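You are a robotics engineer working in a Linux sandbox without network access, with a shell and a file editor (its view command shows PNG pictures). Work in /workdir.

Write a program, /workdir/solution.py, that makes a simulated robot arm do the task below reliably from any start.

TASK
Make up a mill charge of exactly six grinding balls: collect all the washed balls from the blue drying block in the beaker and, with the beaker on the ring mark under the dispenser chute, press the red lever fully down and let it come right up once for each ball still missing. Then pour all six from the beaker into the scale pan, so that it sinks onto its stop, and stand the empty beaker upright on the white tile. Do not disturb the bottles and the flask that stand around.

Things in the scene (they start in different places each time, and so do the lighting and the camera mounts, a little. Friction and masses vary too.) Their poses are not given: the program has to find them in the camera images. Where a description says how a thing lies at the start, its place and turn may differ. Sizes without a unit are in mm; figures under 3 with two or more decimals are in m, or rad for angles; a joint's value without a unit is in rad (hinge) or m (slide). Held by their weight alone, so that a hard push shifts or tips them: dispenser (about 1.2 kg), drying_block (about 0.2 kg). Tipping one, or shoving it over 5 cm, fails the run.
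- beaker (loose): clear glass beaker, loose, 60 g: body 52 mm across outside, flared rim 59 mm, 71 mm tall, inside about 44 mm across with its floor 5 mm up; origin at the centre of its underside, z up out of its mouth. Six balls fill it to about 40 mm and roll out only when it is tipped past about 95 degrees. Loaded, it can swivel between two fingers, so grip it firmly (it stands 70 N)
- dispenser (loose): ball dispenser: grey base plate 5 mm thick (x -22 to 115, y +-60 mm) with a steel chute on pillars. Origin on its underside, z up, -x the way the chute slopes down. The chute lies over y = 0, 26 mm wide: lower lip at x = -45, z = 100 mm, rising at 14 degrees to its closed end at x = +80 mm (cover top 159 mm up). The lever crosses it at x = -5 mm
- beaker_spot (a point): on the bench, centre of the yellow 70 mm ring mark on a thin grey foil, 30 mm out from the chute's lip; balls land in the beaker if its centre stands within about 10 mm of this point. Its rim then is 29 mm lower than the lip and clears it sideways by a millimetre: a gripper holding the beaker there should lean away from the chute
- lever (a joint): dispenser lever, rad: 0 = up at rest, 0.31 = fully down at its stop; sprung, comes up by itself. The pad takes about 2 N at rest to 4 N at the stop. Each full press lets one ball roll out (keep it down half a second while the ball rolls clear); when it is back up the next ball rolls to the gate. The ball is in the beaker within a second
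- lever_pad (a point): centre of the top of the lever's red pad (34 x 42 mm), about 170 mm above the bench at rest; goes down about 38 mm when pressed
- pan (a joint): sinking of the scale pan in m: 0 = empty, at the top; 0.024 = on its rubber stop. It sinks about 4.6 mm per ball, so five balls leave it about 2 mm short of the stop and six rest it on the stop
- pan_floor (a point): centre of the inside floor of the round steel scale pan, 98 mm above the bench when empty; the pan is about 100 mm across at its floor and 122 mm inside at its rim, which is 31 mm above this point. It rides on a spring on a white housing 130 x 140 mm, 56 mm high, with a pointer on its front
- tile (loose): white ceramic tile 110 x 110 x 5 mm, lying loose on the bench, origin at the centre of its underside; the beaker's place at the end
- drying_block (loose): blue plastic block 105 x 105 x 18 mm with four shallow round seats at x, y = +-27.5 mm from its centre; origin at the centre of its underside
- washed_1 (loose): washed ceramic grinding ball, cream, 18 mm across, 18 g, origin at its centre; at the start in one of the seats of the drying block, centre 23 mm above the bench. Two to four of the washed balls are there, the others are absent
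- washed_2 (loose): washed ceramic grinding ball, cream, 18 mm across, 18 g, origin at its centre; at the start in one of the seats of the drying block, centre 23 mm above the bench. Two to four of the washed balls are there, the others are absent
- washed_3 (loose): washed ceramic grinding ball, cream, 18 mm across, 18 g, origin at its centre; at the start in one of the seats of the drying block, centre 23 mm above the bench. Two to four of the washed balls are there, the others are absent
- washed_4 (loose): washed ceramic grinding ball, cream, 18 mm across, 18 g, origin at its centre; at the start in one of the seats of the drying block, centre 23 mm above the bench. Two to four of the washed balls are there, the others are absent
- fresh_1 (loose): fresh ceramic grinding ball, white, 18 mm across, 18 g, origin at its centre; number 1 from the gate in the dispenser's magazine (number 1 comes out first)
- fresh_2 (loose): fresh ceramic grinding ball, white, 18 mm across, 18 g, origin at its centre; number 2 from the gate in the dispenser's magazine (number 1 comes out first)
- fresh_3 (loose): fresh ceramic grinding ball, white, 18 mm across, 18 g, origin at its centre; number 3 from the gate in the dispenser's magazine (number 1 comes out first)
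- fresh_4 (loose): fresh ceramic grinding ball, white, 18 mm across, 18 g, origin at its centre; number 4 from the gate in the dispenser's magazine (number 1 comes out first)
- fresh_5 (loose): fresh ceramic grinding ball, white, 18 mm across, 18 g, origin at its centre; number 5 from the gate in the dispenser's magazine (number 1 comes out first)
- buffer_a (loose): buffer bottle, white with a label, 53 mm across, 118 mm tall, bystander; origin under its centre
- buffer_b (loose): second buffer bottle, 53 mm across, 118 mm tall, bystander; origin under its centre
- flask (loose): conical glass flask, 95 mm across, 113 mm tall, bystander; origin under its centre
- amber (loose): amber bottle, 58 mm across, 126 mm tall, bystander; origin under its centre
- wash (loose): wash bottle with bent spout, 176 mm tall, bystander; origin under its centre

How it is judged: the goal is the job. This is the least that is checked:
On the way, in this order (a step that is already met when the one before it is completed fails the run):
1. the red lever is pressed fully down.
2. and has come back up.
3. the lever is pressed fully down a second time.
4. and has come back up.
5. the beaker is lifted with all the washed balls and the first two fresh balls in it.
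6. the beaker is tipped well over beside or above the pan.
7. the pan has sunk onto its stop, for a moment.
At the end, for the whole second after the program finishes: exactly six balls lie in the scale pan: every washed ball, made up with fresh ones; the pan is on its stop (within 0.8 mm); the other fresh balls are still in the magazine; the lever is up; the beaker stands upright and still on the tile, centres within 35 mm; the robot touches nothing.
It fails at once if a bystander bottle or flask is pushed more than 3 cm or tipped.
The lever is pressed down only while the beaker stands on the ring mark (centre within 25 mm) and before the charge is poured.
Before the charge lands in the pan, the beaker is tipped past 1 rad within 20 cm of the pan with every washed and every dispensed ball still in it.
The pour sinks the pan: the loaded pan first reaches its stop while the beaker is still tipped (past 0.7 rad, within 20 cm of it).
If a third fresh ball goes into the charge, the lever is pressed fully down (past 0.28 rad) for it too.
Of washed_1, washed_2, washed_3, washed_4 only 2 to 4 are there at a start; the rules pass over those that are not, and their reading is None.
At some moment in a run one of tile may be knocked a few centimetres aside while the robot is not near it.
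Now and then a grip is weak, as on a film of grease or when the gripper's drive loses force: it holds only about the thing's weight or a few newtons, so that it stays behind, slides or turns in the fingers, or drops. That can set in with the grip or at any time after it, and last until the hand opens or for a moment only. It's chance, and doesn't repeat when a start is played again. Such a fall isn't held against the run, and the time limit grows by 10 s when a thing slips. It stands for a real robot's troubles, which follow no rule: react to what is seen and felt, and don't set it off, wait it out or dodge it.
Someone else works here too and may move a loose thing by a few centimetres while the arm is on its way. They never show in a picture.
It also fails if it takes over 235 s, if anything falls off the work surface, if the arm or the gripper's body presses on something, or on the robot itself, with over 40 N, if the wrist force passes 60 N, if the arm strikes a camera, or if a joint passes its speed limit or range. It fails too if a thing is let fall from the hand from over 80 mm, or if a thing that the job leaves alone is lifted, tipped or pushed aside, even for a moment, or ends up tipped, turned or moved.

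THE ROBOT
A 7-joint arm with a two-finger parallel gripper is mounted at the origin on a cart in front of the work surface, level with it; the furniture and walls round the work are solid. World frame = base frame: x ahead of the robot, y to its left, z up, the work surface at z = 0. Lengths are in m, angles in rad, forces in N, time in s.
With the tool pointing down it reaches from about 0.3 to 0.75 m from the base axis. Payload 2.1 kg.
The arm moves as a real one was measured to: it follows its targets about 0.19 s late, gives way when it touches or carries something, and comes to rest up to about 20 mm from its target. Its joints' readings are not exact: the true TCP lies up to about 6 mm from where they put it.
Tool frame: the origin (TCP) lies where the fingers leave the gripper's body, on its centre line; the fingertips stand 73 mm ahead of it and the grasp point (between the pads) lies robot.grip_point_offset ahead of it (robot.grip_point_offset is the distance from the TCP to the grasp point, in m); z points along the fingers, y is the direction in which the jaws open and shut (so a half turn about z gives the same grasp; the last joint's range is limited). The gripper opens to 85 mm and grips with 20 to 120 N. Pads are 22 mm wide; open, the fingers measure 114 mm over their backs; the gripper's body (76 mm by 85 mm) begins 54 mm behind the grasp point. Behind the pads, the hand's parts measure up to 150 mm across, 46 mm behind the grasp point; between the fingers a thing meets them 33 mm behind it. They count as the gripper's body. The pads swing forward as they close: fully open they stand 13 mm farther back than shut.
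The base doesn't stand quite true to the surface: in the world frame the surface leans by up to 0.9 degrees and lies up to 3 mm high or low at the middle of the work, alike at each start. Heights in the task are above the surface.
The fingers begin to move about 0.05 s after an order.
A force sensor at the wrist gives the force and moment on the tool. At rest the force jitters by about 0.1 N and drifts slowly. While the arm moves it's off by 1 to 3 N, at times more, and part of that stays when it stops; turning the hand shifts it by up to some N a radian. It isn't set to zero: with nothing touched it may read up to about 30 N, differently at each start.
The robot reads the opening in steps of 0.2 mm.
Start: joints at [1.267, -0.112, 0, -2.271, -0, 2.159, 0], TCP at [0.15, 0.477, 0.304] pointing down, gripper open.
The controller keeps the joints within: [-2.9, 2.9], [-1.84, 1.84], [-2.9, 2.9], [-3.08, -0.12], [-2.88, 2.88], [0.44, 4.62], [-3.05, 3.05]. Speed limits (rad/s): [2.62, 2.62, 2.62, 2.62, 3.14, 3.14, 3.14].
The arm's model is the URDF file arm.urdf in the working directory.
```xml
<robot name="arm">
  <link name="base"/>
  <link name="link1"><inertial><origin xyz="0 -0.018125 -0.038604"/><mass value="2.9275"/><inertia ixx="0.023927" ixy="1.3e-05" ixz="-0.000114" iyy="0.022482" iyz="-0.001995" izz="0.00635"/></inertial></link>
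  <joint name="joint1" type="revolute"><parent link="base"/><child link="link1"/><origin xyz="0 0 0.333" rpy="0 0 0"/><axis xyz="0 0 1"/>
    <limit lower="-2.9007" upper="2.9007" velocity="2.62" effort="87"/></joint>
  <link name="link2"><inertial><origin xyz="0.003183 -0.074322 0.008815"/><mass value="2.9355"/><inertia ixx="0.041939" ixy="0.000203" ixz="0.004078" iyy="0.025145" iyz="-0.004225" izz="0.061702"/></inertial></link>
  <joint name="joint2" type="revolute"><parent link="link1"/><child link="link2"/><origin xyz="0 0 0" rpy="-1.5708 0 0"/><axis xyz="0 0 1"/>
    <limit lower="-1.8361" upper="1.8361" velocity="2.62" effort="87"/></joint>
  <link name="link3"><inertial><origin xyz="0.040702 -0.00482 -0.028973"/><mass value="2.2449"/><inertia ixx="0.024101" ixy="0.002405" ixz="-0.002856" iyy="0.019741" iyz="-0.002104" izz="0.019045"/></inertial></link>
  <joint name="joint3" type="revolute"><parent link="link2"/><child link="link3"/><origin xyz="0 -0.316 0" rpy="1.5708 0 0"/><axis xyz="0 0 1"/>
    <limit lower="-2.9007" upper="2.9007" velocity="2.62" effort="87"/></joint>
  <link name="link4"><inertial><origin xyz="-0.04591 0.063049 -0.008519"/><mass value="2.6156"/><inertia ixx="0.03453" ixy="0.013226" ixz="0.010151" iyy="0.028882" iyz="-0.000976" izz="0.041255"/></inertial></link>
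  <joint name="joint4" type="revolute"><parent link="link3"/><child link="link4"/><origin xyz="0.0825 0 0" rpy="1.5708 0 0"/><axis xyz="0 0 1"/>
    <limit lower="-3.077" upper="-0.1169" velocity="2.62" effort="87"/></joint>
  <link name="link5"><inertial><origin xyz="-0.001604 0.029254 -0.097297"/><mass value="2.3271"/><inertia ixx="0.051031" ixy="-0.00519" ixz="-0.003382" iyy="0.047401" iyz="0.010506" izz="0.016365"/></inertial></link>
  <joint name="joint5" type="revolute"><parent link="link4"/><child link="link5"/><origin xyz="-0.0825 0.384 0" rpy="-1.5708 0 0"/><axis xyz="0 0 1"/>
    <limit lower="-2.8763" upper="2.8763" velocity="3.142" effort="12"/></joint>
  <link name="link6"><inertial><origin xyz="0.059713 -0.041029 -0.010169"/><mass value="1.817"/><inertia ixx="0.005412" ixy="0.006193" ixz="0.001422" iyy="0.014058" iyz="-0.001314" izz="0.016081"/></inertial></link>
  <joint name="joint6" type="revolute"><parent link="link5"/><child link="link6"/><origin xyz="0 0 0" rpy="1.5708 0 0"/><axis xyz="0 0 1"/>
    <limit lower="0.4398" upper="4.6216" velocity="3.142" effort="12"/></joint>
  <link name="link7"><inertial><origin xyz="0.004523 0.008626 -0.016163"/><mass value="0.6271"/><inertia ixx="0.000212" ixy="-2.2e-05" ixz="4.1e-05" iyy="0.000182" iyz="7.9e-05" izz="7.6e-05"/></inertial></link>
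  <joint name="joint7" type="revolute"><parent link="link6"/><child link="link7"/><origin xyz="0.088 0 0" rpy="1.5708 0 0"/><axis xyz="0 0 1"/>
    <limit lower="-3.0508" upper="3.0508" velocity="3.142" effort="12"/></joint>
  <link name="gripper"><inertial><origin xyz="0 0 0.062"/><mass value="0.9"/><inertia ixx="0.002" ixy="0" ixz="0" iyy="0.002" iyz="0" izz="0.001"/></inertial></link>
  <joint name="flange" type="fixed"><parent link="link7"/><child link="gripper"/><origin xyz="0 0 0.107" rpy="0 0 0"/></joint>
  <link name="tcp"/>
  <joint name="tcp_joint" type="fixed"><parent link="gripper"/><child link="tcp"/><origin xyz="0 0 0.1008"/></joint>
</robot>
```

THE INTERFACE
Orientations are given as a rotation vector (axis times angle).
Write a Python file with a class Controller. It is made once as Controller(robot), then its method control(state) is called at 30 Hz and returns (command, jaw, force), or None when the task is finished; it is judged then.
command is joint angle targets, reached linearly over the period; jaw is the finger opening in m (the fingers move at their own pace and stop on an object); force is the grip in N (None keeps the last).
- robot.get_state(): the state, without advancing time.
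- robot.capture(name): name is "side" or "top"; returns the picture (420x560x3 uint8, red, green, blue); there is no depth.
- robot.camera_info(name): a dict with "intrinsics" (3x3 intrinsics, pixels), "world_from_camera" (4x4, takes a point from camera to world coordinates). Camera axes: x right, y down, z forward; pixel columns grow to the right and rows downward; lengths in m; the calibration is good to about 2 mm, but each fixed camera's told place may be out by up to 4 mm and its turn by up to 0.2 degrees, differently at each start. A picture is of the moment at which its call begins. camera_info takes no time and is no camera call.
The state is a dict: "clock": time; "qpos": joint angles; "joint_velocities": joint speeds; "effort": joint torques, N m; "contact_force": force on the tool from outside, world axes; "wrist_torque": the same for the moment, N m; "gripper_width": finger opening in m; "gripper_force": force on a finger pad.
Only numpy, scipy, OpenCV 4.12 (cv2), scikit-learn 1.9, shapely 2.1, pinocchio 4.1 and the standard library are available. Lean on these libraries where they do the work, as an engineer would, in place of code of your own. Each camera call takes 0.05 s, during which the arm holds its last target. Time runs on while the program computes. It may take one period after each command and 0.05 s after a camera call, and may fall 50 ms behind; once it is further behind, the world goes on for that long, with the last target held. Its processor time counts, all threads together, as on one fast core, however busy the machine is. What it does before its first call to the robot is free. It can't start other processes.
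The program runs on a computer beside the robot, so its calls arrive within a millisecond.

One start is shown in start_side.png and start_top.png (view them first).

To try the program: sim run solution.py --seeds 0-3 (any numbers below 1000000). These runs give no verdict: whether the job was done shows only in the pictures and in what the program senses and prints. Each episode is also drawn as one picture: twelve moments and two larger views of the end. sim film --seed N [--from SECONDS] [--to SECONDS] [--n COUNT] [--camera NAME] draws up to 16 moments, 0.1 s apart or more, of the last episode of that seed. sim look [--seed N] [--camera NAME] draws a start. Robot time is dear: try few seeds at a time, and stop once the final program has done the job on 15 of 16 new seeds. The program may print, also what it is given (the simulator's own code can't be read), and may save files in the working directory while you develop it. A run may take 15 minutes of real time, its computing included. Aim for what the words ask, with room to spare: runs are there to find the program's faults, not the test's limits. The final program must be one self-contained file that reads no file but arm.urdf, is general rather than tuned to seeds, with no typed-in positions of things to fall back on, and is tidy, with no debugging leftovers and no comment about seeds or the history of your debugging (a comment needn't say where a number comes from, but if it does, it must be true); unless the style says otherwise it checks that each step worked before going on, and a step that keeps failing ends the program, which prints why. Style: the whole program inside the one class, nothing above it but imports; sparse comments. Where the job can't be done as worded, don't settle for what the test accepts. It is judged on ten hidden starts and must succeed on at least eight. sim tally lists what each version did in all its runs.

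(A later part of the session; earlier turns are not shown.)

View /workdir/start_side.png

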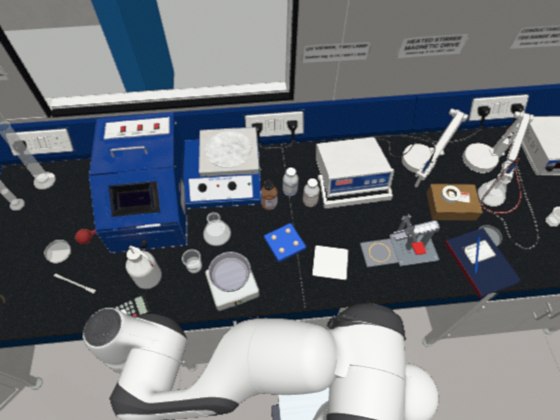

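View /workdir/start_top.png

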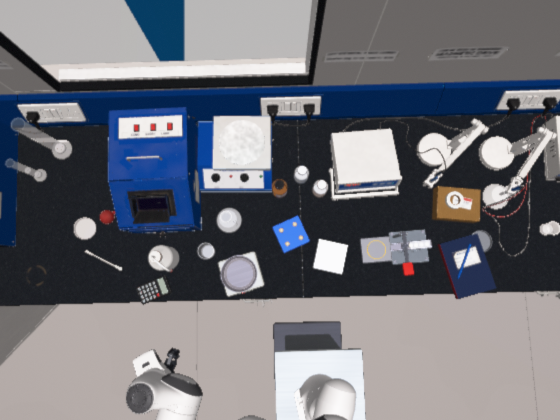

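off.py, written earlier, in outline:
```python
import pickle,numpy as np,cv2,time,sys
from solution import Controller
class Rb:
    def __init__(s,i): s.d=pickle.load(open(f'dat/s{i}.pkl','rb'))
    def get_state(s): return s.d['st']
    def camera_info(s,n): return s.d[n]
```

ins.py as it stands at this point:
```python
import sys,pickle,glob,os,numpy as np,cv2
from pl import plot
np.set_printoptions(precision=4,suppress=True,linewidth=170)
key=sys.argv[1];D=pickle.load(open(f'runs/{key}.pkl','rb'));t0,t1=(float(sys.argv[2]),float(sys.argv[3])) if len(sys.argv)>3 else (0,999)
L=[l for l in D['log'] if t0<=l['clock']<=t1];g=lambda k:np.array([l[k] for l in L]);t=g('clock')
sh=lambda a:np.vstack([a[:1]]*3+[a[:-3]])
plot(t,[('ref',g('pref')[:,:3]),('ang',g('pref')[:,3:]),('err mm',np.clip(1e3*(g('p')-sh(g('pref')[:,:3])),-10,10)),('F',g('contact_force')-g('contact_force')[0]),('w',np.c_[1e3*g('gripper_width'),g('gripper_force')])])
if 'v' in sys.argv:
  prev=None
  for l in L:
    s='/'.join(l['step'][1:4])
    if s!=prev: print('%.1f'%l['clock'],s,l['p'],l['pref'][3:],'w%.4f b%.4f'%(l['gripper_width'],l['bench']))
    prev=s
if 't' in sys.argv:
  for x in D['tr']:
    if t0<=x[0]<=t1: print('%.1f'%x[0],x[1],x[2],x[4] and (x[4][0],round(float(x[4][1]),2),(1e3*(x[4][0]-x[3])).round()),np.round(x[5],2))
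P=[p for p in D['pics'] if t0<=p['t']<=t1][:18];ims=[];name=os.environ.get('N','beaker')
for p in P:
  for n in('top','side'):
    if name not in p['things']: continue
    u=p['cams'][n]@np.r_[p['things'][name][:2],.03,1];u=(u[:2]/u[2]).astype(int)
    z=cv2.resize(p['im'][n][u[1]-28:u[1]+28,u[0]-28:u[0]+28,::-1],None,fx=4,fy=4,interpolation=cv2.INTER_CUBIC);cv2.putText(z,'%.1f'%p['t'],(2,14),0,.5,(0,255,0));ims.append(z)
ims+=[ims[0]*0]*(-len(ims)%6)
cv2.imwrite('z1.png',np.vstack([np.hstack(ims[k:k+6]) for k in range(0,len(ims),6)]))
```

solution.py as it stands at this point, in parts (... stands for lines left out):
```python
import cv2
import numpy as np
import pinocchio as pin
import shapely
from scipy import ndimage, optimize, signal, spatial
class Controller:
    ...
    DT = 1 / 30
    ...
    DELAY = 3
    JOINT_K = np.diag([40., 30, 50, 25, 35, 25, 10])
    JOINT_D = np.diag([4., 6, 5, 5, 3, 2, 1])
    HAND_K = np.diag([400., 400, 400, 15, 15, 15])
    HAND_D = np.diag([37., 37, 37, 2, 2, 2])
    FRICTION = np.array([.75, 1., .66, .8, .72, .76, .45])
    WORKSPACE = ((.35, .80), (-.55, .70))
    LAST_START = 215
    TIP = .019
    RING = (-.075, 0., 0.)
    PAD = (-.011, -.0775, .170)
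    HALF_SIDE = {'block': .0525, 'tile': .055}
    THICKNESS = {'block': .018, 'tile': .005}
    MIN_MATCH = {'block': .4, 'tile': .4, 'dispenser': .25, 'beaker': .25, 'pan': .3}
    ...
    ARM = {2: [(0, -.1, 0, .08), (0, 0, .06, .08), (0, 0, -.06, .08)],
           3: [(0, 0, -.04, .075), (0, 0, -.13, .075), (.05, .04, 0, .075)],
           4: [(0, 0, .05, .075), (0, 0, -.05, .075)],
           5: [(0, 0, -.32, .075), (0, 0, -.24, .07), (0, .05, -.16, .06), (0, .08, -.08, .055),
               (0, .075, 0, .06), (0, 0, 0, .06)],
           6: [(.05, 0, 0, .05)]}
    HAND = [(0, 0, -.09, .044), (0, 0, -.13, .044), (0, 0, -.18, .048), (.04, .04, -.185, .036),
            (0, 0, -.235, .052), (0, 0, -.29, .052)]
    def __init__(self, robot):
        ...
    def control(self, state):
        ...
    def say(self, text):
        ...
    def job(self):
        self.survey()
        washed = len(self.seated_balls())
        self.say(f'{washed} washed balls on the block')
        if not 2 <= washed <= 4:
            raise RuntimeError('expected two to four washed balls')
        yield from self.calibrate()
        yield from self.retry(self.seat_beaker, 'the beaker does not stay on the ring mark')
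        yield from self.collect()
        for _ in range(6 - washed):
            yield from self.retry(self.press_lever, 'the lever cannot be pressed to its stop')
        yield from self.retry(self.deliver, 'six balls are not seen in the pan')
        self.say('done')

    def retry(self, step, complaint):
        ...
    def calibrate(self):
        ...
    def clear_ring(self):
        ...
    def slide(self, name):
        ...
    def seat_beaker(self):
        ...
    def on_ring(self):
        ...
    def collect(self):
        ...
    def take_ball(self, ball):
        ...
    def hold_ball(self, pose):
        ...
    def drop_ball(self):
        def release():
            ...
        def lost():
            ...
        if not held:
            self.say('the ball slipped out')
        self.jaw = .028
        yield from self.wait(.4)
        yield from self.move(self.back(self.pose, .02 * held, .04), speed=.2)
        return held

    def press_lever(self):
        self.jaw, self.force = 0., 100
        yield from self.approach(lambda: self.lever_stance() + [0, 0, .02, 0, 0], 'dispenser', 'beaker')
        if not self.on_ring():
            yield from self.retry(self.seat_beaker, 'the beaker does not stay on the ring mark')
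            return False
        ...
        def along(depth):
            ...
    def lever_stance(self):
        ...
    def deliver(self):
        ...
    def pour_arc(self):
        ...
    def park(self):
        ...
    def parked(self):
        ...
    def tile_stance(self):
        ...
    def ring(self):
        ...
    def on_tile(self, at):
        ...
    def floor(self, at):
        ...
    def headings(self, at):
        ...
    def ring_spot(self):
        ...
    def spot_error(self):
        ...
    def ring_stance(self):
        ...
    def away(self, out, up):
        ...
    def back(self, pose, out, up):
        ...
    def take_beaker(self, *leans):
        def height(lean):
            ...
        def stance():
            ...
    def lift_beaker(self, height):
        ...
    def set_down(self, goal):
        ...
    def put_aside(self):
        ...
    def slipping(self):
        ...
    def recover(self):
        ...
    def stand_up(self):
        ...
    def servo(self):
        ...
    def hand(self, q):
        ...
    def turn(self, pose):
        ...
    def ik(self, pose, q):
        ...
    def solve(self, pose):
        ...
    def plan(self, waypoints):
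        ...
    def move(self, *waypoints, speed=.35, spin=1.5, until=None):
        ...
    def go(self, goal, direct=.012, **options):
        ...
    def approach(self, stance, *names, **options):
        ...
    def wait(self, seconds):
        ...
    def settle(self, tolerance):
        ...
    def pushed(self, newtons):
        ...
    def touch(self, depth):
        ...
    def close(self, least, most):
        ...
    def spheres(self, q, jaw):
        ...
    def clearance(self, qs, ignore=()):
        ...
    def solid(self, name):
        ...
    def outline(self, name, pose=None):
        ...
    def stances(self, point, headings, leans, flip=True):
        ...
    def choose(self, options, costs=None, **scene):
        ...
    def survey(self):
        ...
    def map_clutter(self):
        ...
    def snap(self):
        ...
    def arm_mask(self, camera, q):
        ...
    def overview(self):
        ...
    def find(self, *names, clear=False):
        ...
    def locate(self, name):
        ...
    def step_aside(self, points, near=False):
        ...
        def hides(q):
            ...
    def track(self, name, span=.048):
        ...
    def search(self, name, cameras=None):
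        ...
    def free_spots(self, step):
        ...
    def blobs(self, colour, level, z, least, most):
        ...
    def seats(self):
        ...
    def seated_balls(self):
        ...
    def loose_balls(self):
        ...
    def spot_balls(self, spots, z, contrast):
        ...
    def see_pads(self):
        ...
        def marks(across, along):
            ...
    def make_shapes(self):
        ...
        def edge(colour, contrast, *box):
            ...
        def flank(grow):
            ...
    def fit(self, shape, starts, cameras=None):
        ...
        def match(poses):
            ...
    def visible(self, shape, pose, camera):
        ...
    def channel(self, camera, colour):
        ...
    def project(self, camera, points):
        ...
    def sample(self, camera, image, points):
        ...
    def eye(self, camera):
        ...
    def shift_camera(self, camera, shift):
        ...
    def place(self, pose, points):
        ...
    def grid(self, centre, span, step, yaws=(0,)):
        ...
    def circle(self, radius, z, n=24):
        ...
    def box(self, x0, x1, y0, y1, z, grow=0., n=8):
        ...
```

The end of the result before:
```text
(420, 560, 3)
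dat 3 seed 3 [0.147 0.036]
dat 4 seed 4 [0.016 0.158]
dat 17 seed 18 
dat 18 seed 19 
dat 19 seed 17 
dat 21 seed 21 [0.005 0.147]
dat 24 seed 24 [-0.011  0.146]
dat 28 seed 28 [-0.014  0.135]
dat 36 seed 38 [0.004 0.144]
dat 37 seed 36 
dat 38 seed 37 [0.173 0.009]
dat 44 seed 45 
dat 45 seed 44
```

```bash
cd /workdir; sim run dev.py --seeds 6,28,37,24
```

```text
seed 6: ran (102.11 s, 2.34 s of it while the program computed)
  peaks (forces smoothed over 0.04 s; joint_speed as a share of its limit): {'wrist_N': 8.6, 'joint_speed': 0.62}; upsets: ['tile knocked at 7.2 s']
  printed:
      0.0 s  2 washed balls on the block
      9.6 s  calibrated to 0.5 mm: [ 0.4  3.6  2.2 -0.7 23.9  5.2  0.   0.3 -2.8]
     25.4 s  the beaker is 1 mm from the middle of the ring
     48.3 s  the beaker is 2 mm from the middle of the ring
     54.0 s  the lever went down 36 mm
     54.3 s  the beaker is 2 mm from the middle of the ring
     59.9 s  the lever went down 36 mm
     60.3 s  the beaker is 3 mm from the middle of the ring
     65.9 s  the lever went down 36 mm
     66.3 s  the beaker is 3 mm from the middle of the ring
     71.9 s  the lever went down 36 mm
     97.6 s  the beaker is 2 mm from the middle of the tile
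    100.5 s  6 balls in the pan
    100.5 s  the beaker is 2 mm from the middle of the tile
    100.5 s  done
    key 0.44849
seed 28: ran (124.97 s, 2.43 s of it while the program computed)
  peaks (forces smoothed over 0.04 s; joint_speed as a share of its limit): {'wrist_N': 8.58, 'joint_speed': 0.63}; upsets: ['tile knocked at 41.9 s']
  printed:
      0.0 s  2 washed balls on the block
      9.9 s  calibrated to 0.5 mm: [-0.1  3.4  0.2 -3.1 24.1  5.4  0.   0.9  3.2]
     19.5 s  slid the block 42 mm off the ring mark
     32.9 s  the beaker is 5 mm from the middle of the ring
     58.4 s  the beaker is 5 mm from the middle of the ring
     65.3 s  the lever went down 36 mm
     67.2 s  the beaker is 2 mm from the middle of the ring
     74.2 s  the lever went down 36 mm
     76.1 s  the beaker is 2 mm from the middle of the ring
     83.0 s  the lever went down 36 mm
     85.0 s  the beaker is 2 mm from the middle of the ring
     91.8 s  the lever went down 36 mm
    120.4 s  the beaker is 1 mm from the middle of the tile
    123.3 s  6 balls in the pan
    123.3 s  the beaker is 1 mm from the middle of the tile
    123.3 s  done
    key 0.43740
seed 37: ran (114.19 s, 1.96 s of it while the program computed)
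  peaks (forces smoothed over 0.04 s; joint_speed as a share of its limit): {'wrist_N': 8.68, 'joint_speed': 0.63}
  printed:
      0.0 s  4 washed balls on the block
      9.1 s  calibrated to 0.3 mm: [ 0.4  2.1 -0.8 -1.1 24.8  3.3  0.   3.   0.2]
     17.2 s  slid the tile 28 mm off the ring mark
     29.6 s  the beaker is 1 mm from the middle of the ring
     72.2 s  the beaker is 1 mm from the middle of the ring
     78.2 s  the lever went down 37 mm
     78.6 s  the beaker is 0 mm from the middle of the ring
     84.2 s  the lever went down 37 mm
    109.2 s  the beaker is 2 mm from the middle of the tile
    112.5 s  6 balls in the pan
    112.5 s  the beaker is 2 mm from the middle of the tile
    112.5 s  done
    key 0.46829
seed 24: ran (123.11 s, 2.61 s of it while the program computed)
  peaks (forces smoothed over 0.04 s; joint_speed as a share of its limit): {'wrist_N': 8.54, 'joint_speed': 0.63}; upsets: ['beaker was moved 35 mm at 2.4 s', 'tile knocked at 37.4 s']
  printed:
      0.0 s  2 washed balls on the block
      9.8 s  calibrated to 0.4 mm: [ 0.5  4.7  0.8 -4.5 23.9  5.2  0.  -0.4  3.2]
     19.4 s  slid the block 43 mm off the ring mark
     36.1 s  the beaker is 4 mm from the middle of the ring
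     61.5 s  the beaker is 3 mm from the middle of the ring
     68.2 s  the lever went down 36 mm
     69.9 s  the beaker is 2 mm from the middle of the ring
     76.3 s  the lever went down 36 mm
     78.0 s  the beaker is 4 mm from the middle of the ring
     84.4 s  the lever went down 36 mm
     86.0 s  the beaker is 4 mm from the middle of the ring
     92.5 s  the lever went down 36 mm
    119.0 s  the beaker is 1 mm from the middle of the tile
    121.4 s  6 balls in the pan
    121.4 s  the beaker is 1 mm from the middle of the tile
    121.4 s  done
    key 0.46511
seed 6 drawn, picture: /workdir/pics/film_66_6.png
seed 24 drawn, picture: /workdir/pics/film_66_24.png
seed 28 drawn, picture: /workdir/pics/film_66_28.png
seed 37 drawn, picture: /workdir/pics/film_66_37.png
4 run
```

```bash
cd /workdir; cat > aud.py <<'E'
from off import *
ims=[]
for key in sys.argv[1:]:
    D=pickle.load(open(f'runs/{key}.pkl','rb'));P=D['pics'];a,b=P[0],P[-1];c=Controller(Rb(0));c.clutter=__import__('scipy').spatial.cKDTree(D['clutter'])
    t0=P[1]['things'];c.things=b['things'];mv={k:round(1e3*np.linalg.norm((b['things'][k]-t0[k])[:2])) for k in('block','dispenser','pan')}
    best=(1,0);bp=(1,0);pan=__import__('scipy').spatial.cKDTree(c.place(b['things']['pan'],c.solid('pan')));dsp=__import__('scipy').spatial.cKDTree(c.place(b['things']['dispenser'],c.solid('dispenser')));bd=(1,0)
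    for l in D['log'][::3]:
        S=c.spheres(l['q'],l['gripper_width']);f=lambda T:(round(1e3*(T.query(S[:,:3])[0]-S[:,3]).min()),round(l['clock'],1))
        best=min(best,f(c.clutter)) if best!=(1,0) else f(c.clutter);bp=min(bp,f(pan)) if bp!=(1,0) else f(pan)
        if 'press_lever' not in l['step'] or 'approach' in l['step']: bd=min(bd,f(dsp)) if bd!=(1,0) else f(dsp)
    lows={}
    for x in D['tr']:
        if x[2]: lows[x[1]]=min(lows.get(x[1],1),round(float(x[4][1]),2))
    print(key,mv,'dyaw %.2f'%(b['things']['dispenser'][2]-t0['dispenser'][2]),'clear clutter',best,'pan',bp,'disp',bd,'maxgrip %.0f'%max(l['gripper_force'] for l in D['log']),lows)
    A,Bb=a['im']['top'][165:305,130:440],b['im']['top'][165:305,130:440]
    z=cv2.resize(np.hstack([Bb,np.clip(np.abs(A.astype(int)-Bb)*3,0,255).astype(np.uint8)])[...,::-1],None,fx=2.3,fy=2.3,interpolation=cv2.INTER_CUBIC);cv2.putText(z,key,(5,20),0,.7,(0,255,0),2);ims.append(z)
cv2.imwrite('z0.png',np.vstack(ims))
E
python aud.py 0.44849 0.43740 0.46829 0.46511
```

View /workdir/z0.png

```text
0.44849 {'block': 1, 'dispenser': 1, 'pan': 1} dyaw 0.01 clear clutter (-1, 3.5) pan (1, 14.8) disp (21, 54.0) maxgrip 57 {'block': 0.61, 'tile': 0.48, 'dispenser': 0.47, 'beaker': 0.35, 'pan': 0.45}
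0.43740 {'block': 42, 'dispenser': 1, 'pan': 1} dyaw 0.01 clear clutter (49, 9.7) pan (25, 118.2) disp (19, 43.3) maxgrip 56 {'block': 0.63, 'tile': 0.72, 'dispenser': 0.39, 'beaker': 0.41, 'pan': 0.52}
0.46829 {'block': 2, 'dispenser': 1, 'pan': 2} dyaw 0.01 clear clutter (29, 19.2) pan (31, 23.8) disp (22, 78.2) maxgrip 59 {'block': 0.65, 'tile': 0.47, 'dispenser': 0.5, 'beaker': 0.36, 'pan': 0.51}
0.46511 {'block': 42, 'dispenser': 1, 'pan': 1} dyaw 0.01 clear clutter (27, 5.4) pan (26, 118.0) disp (19, 84.4) maxgrip 56 {'block': 0.67, 'tile': 0.44, 'dispenser': 0.32, 'beaker': 0.31, 'pan': 0.55}
```

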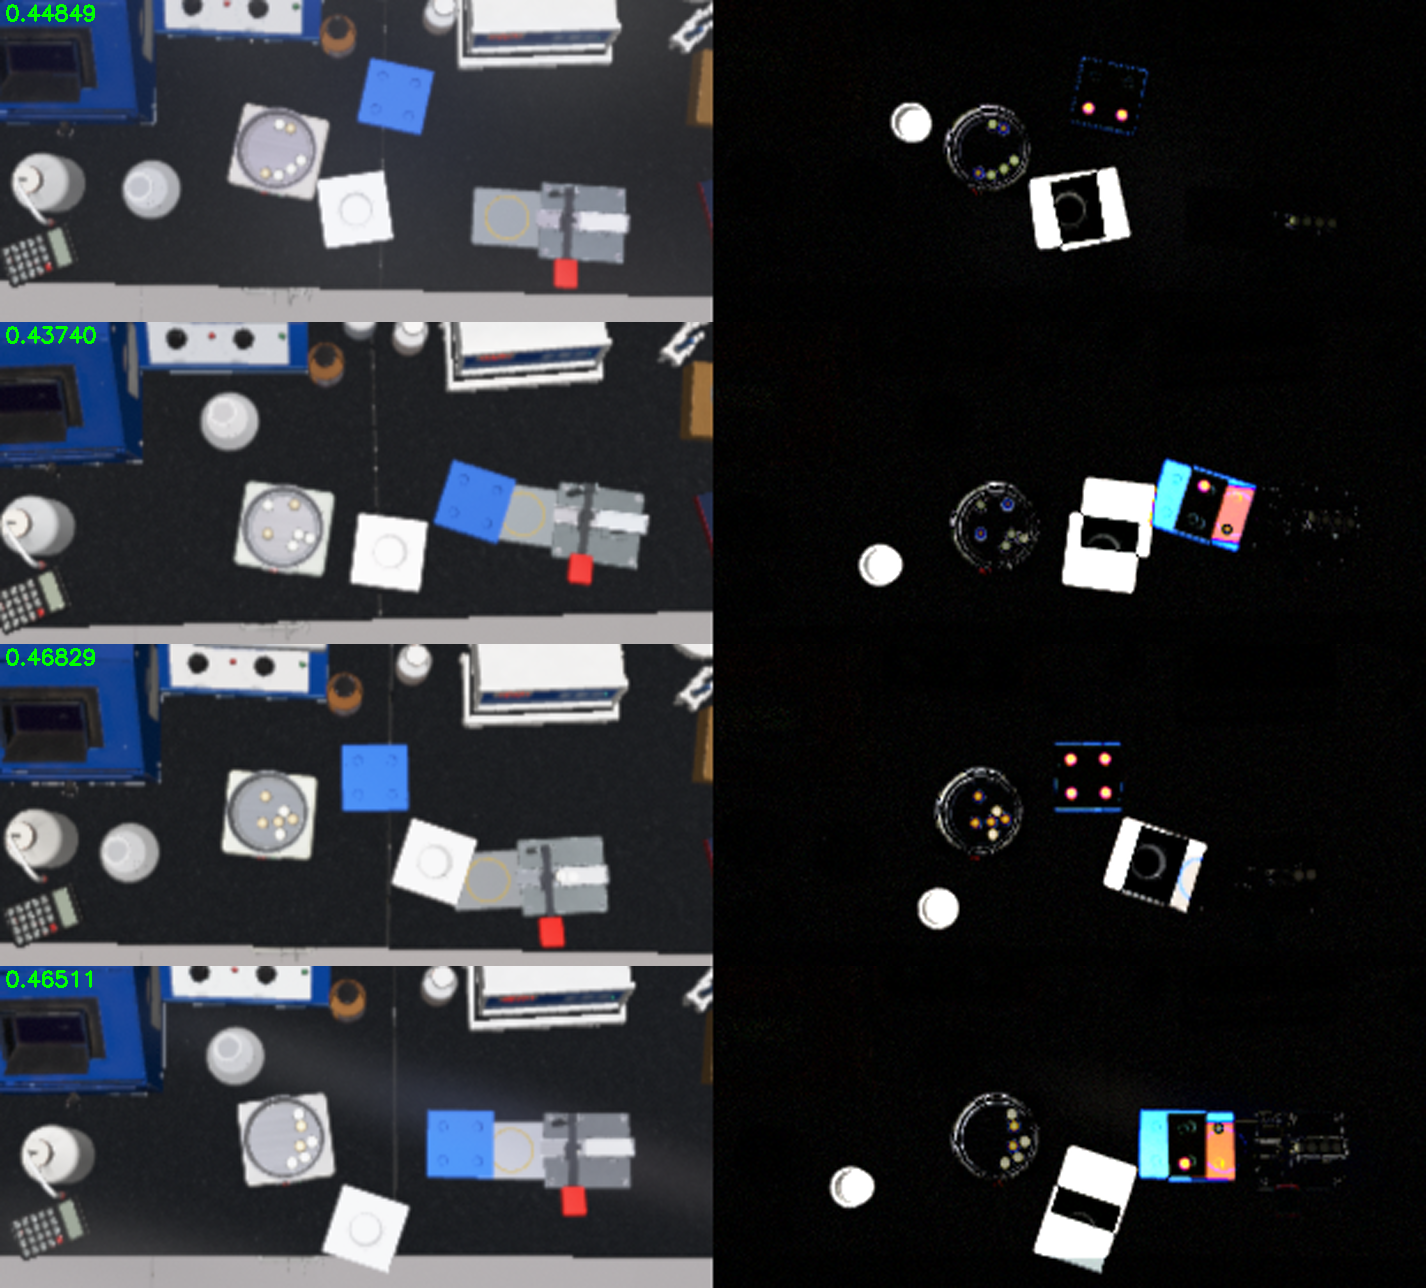

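```bash
cd /workdir; python - <<'E'
from off import *
r=Rb(0);z=np.hstack([cv2.resize(r.capture(n)[90:270,80:280,::-1],None,fx=3.5,fy=3.5,interpolation=cv2.INTER_CUBIC) for n in('top','side')]);cv2.imwrite('z0.png',(255*(z/255)**.6).astype(np.uint8))
E
cat dev.py > f1.py; cat >> f1.py <<'E'
    fired=0
    def servo(s):
        g=s.script;n=[]
        while g is not None: n.append(g.__name__); g=g.gi_yieldfrom
        if s.fired==0 and s.grip and 'approach' in n and s.pose[1]<.05: s.fired=1; s.jaw=.07; s.t=s.state['clock']; s.say('INJECT beaker')
        if s.fired==1 and s.state['clock']>s.t+.3: s.fired=2; s.jaw=0.
        if s.fired==2 and 'drop_ball' in n and np.linalg.norm(s.pose[:2]-s.ring())<.075: s.fired=3; s.jaw=.025; s.t=s.state['clock']; s.say('INJECT ball')
        if s.fired==3 and s.state['clock']>s.t+.25: s.fired=4; s.jaw=0.
        return super().servo()
E
sim run f1.py --seeds 0,1
```

View /workdir/z0.png

```text
seed 0: ran (32.69 s, 1.86 s of it while the program computed)
  peaks (forces smoothed over 0.04 s; joint_speed as a share of its limit): {'wrist_N': 5.01, 'joint_speed': 0.63}
  printed:
      0.0 s  3 washed balls on the block
      9.8 s  calibrated to 0.4 mm: [-2.5  4.1 -1.2 -2.9 24.3  6.   0.   3.2  1.8]
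     19.9 s  INJECT beaker
     20.0 s  the grip on the beaker gave way
     30.8 s  the beaker lies at [0.744 0.235 5.83 ] 0.07
     30.8 s  giving up: the beaker is not found
    key 0.46310
seed 1: ran (107.39 s, 3.16 s of it while the program computed)
  peaks (forces smoothed over 0.04 s; joint_speed as a share of its limit): {'wrist_N': 6.57, 'joint_speed': 0.63}; upsets: ['tile knocked at 33.3 s']
  printed:
      0.0 s  4 washed balls on the block
      9.5 s  calibrated to 0.5 mm: [-1.2  4.7 -0.7 -4.5 24.2  8.6  0.  -1.6  5. ]
     18.6 s  INJECT beaker
     18.7 s  the grip on the beaker gave way
     29.9 s  the beaker lies at [ 0.419 -0.202  1.212] 0.39
     48.4 s  the beaker is 4 mm from the middle of the ring
     48.7 s  a stray ball lies at [0.534 0.048]
     54.7 s  missed the ball
     59.6 s  a stray ball lies at [0.534 0.048]
     66.5 s  missed the ball
     71.1 s  a stray ball lies at [0.534 0.048]
     78.1 s  missed the ball
     82.7 s  a stray ball lies at [0.534 0.048]
     89.7 s  missed the ball
     94.3 s  a stray ball lies at [0.534 0.048]
    101.2 s  missed the ball
    105.8 s  a stray ball lies at [0.534 0.048]
    105.8 s  giving up: the loose balls cannot be got into the beaker
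    key 0.46533
seed 0 drawn, picture: /workdir/pics/film_68_0.png
seed 1 drawn, picture: /workdir/pics/film_68_1.png
2 run
```

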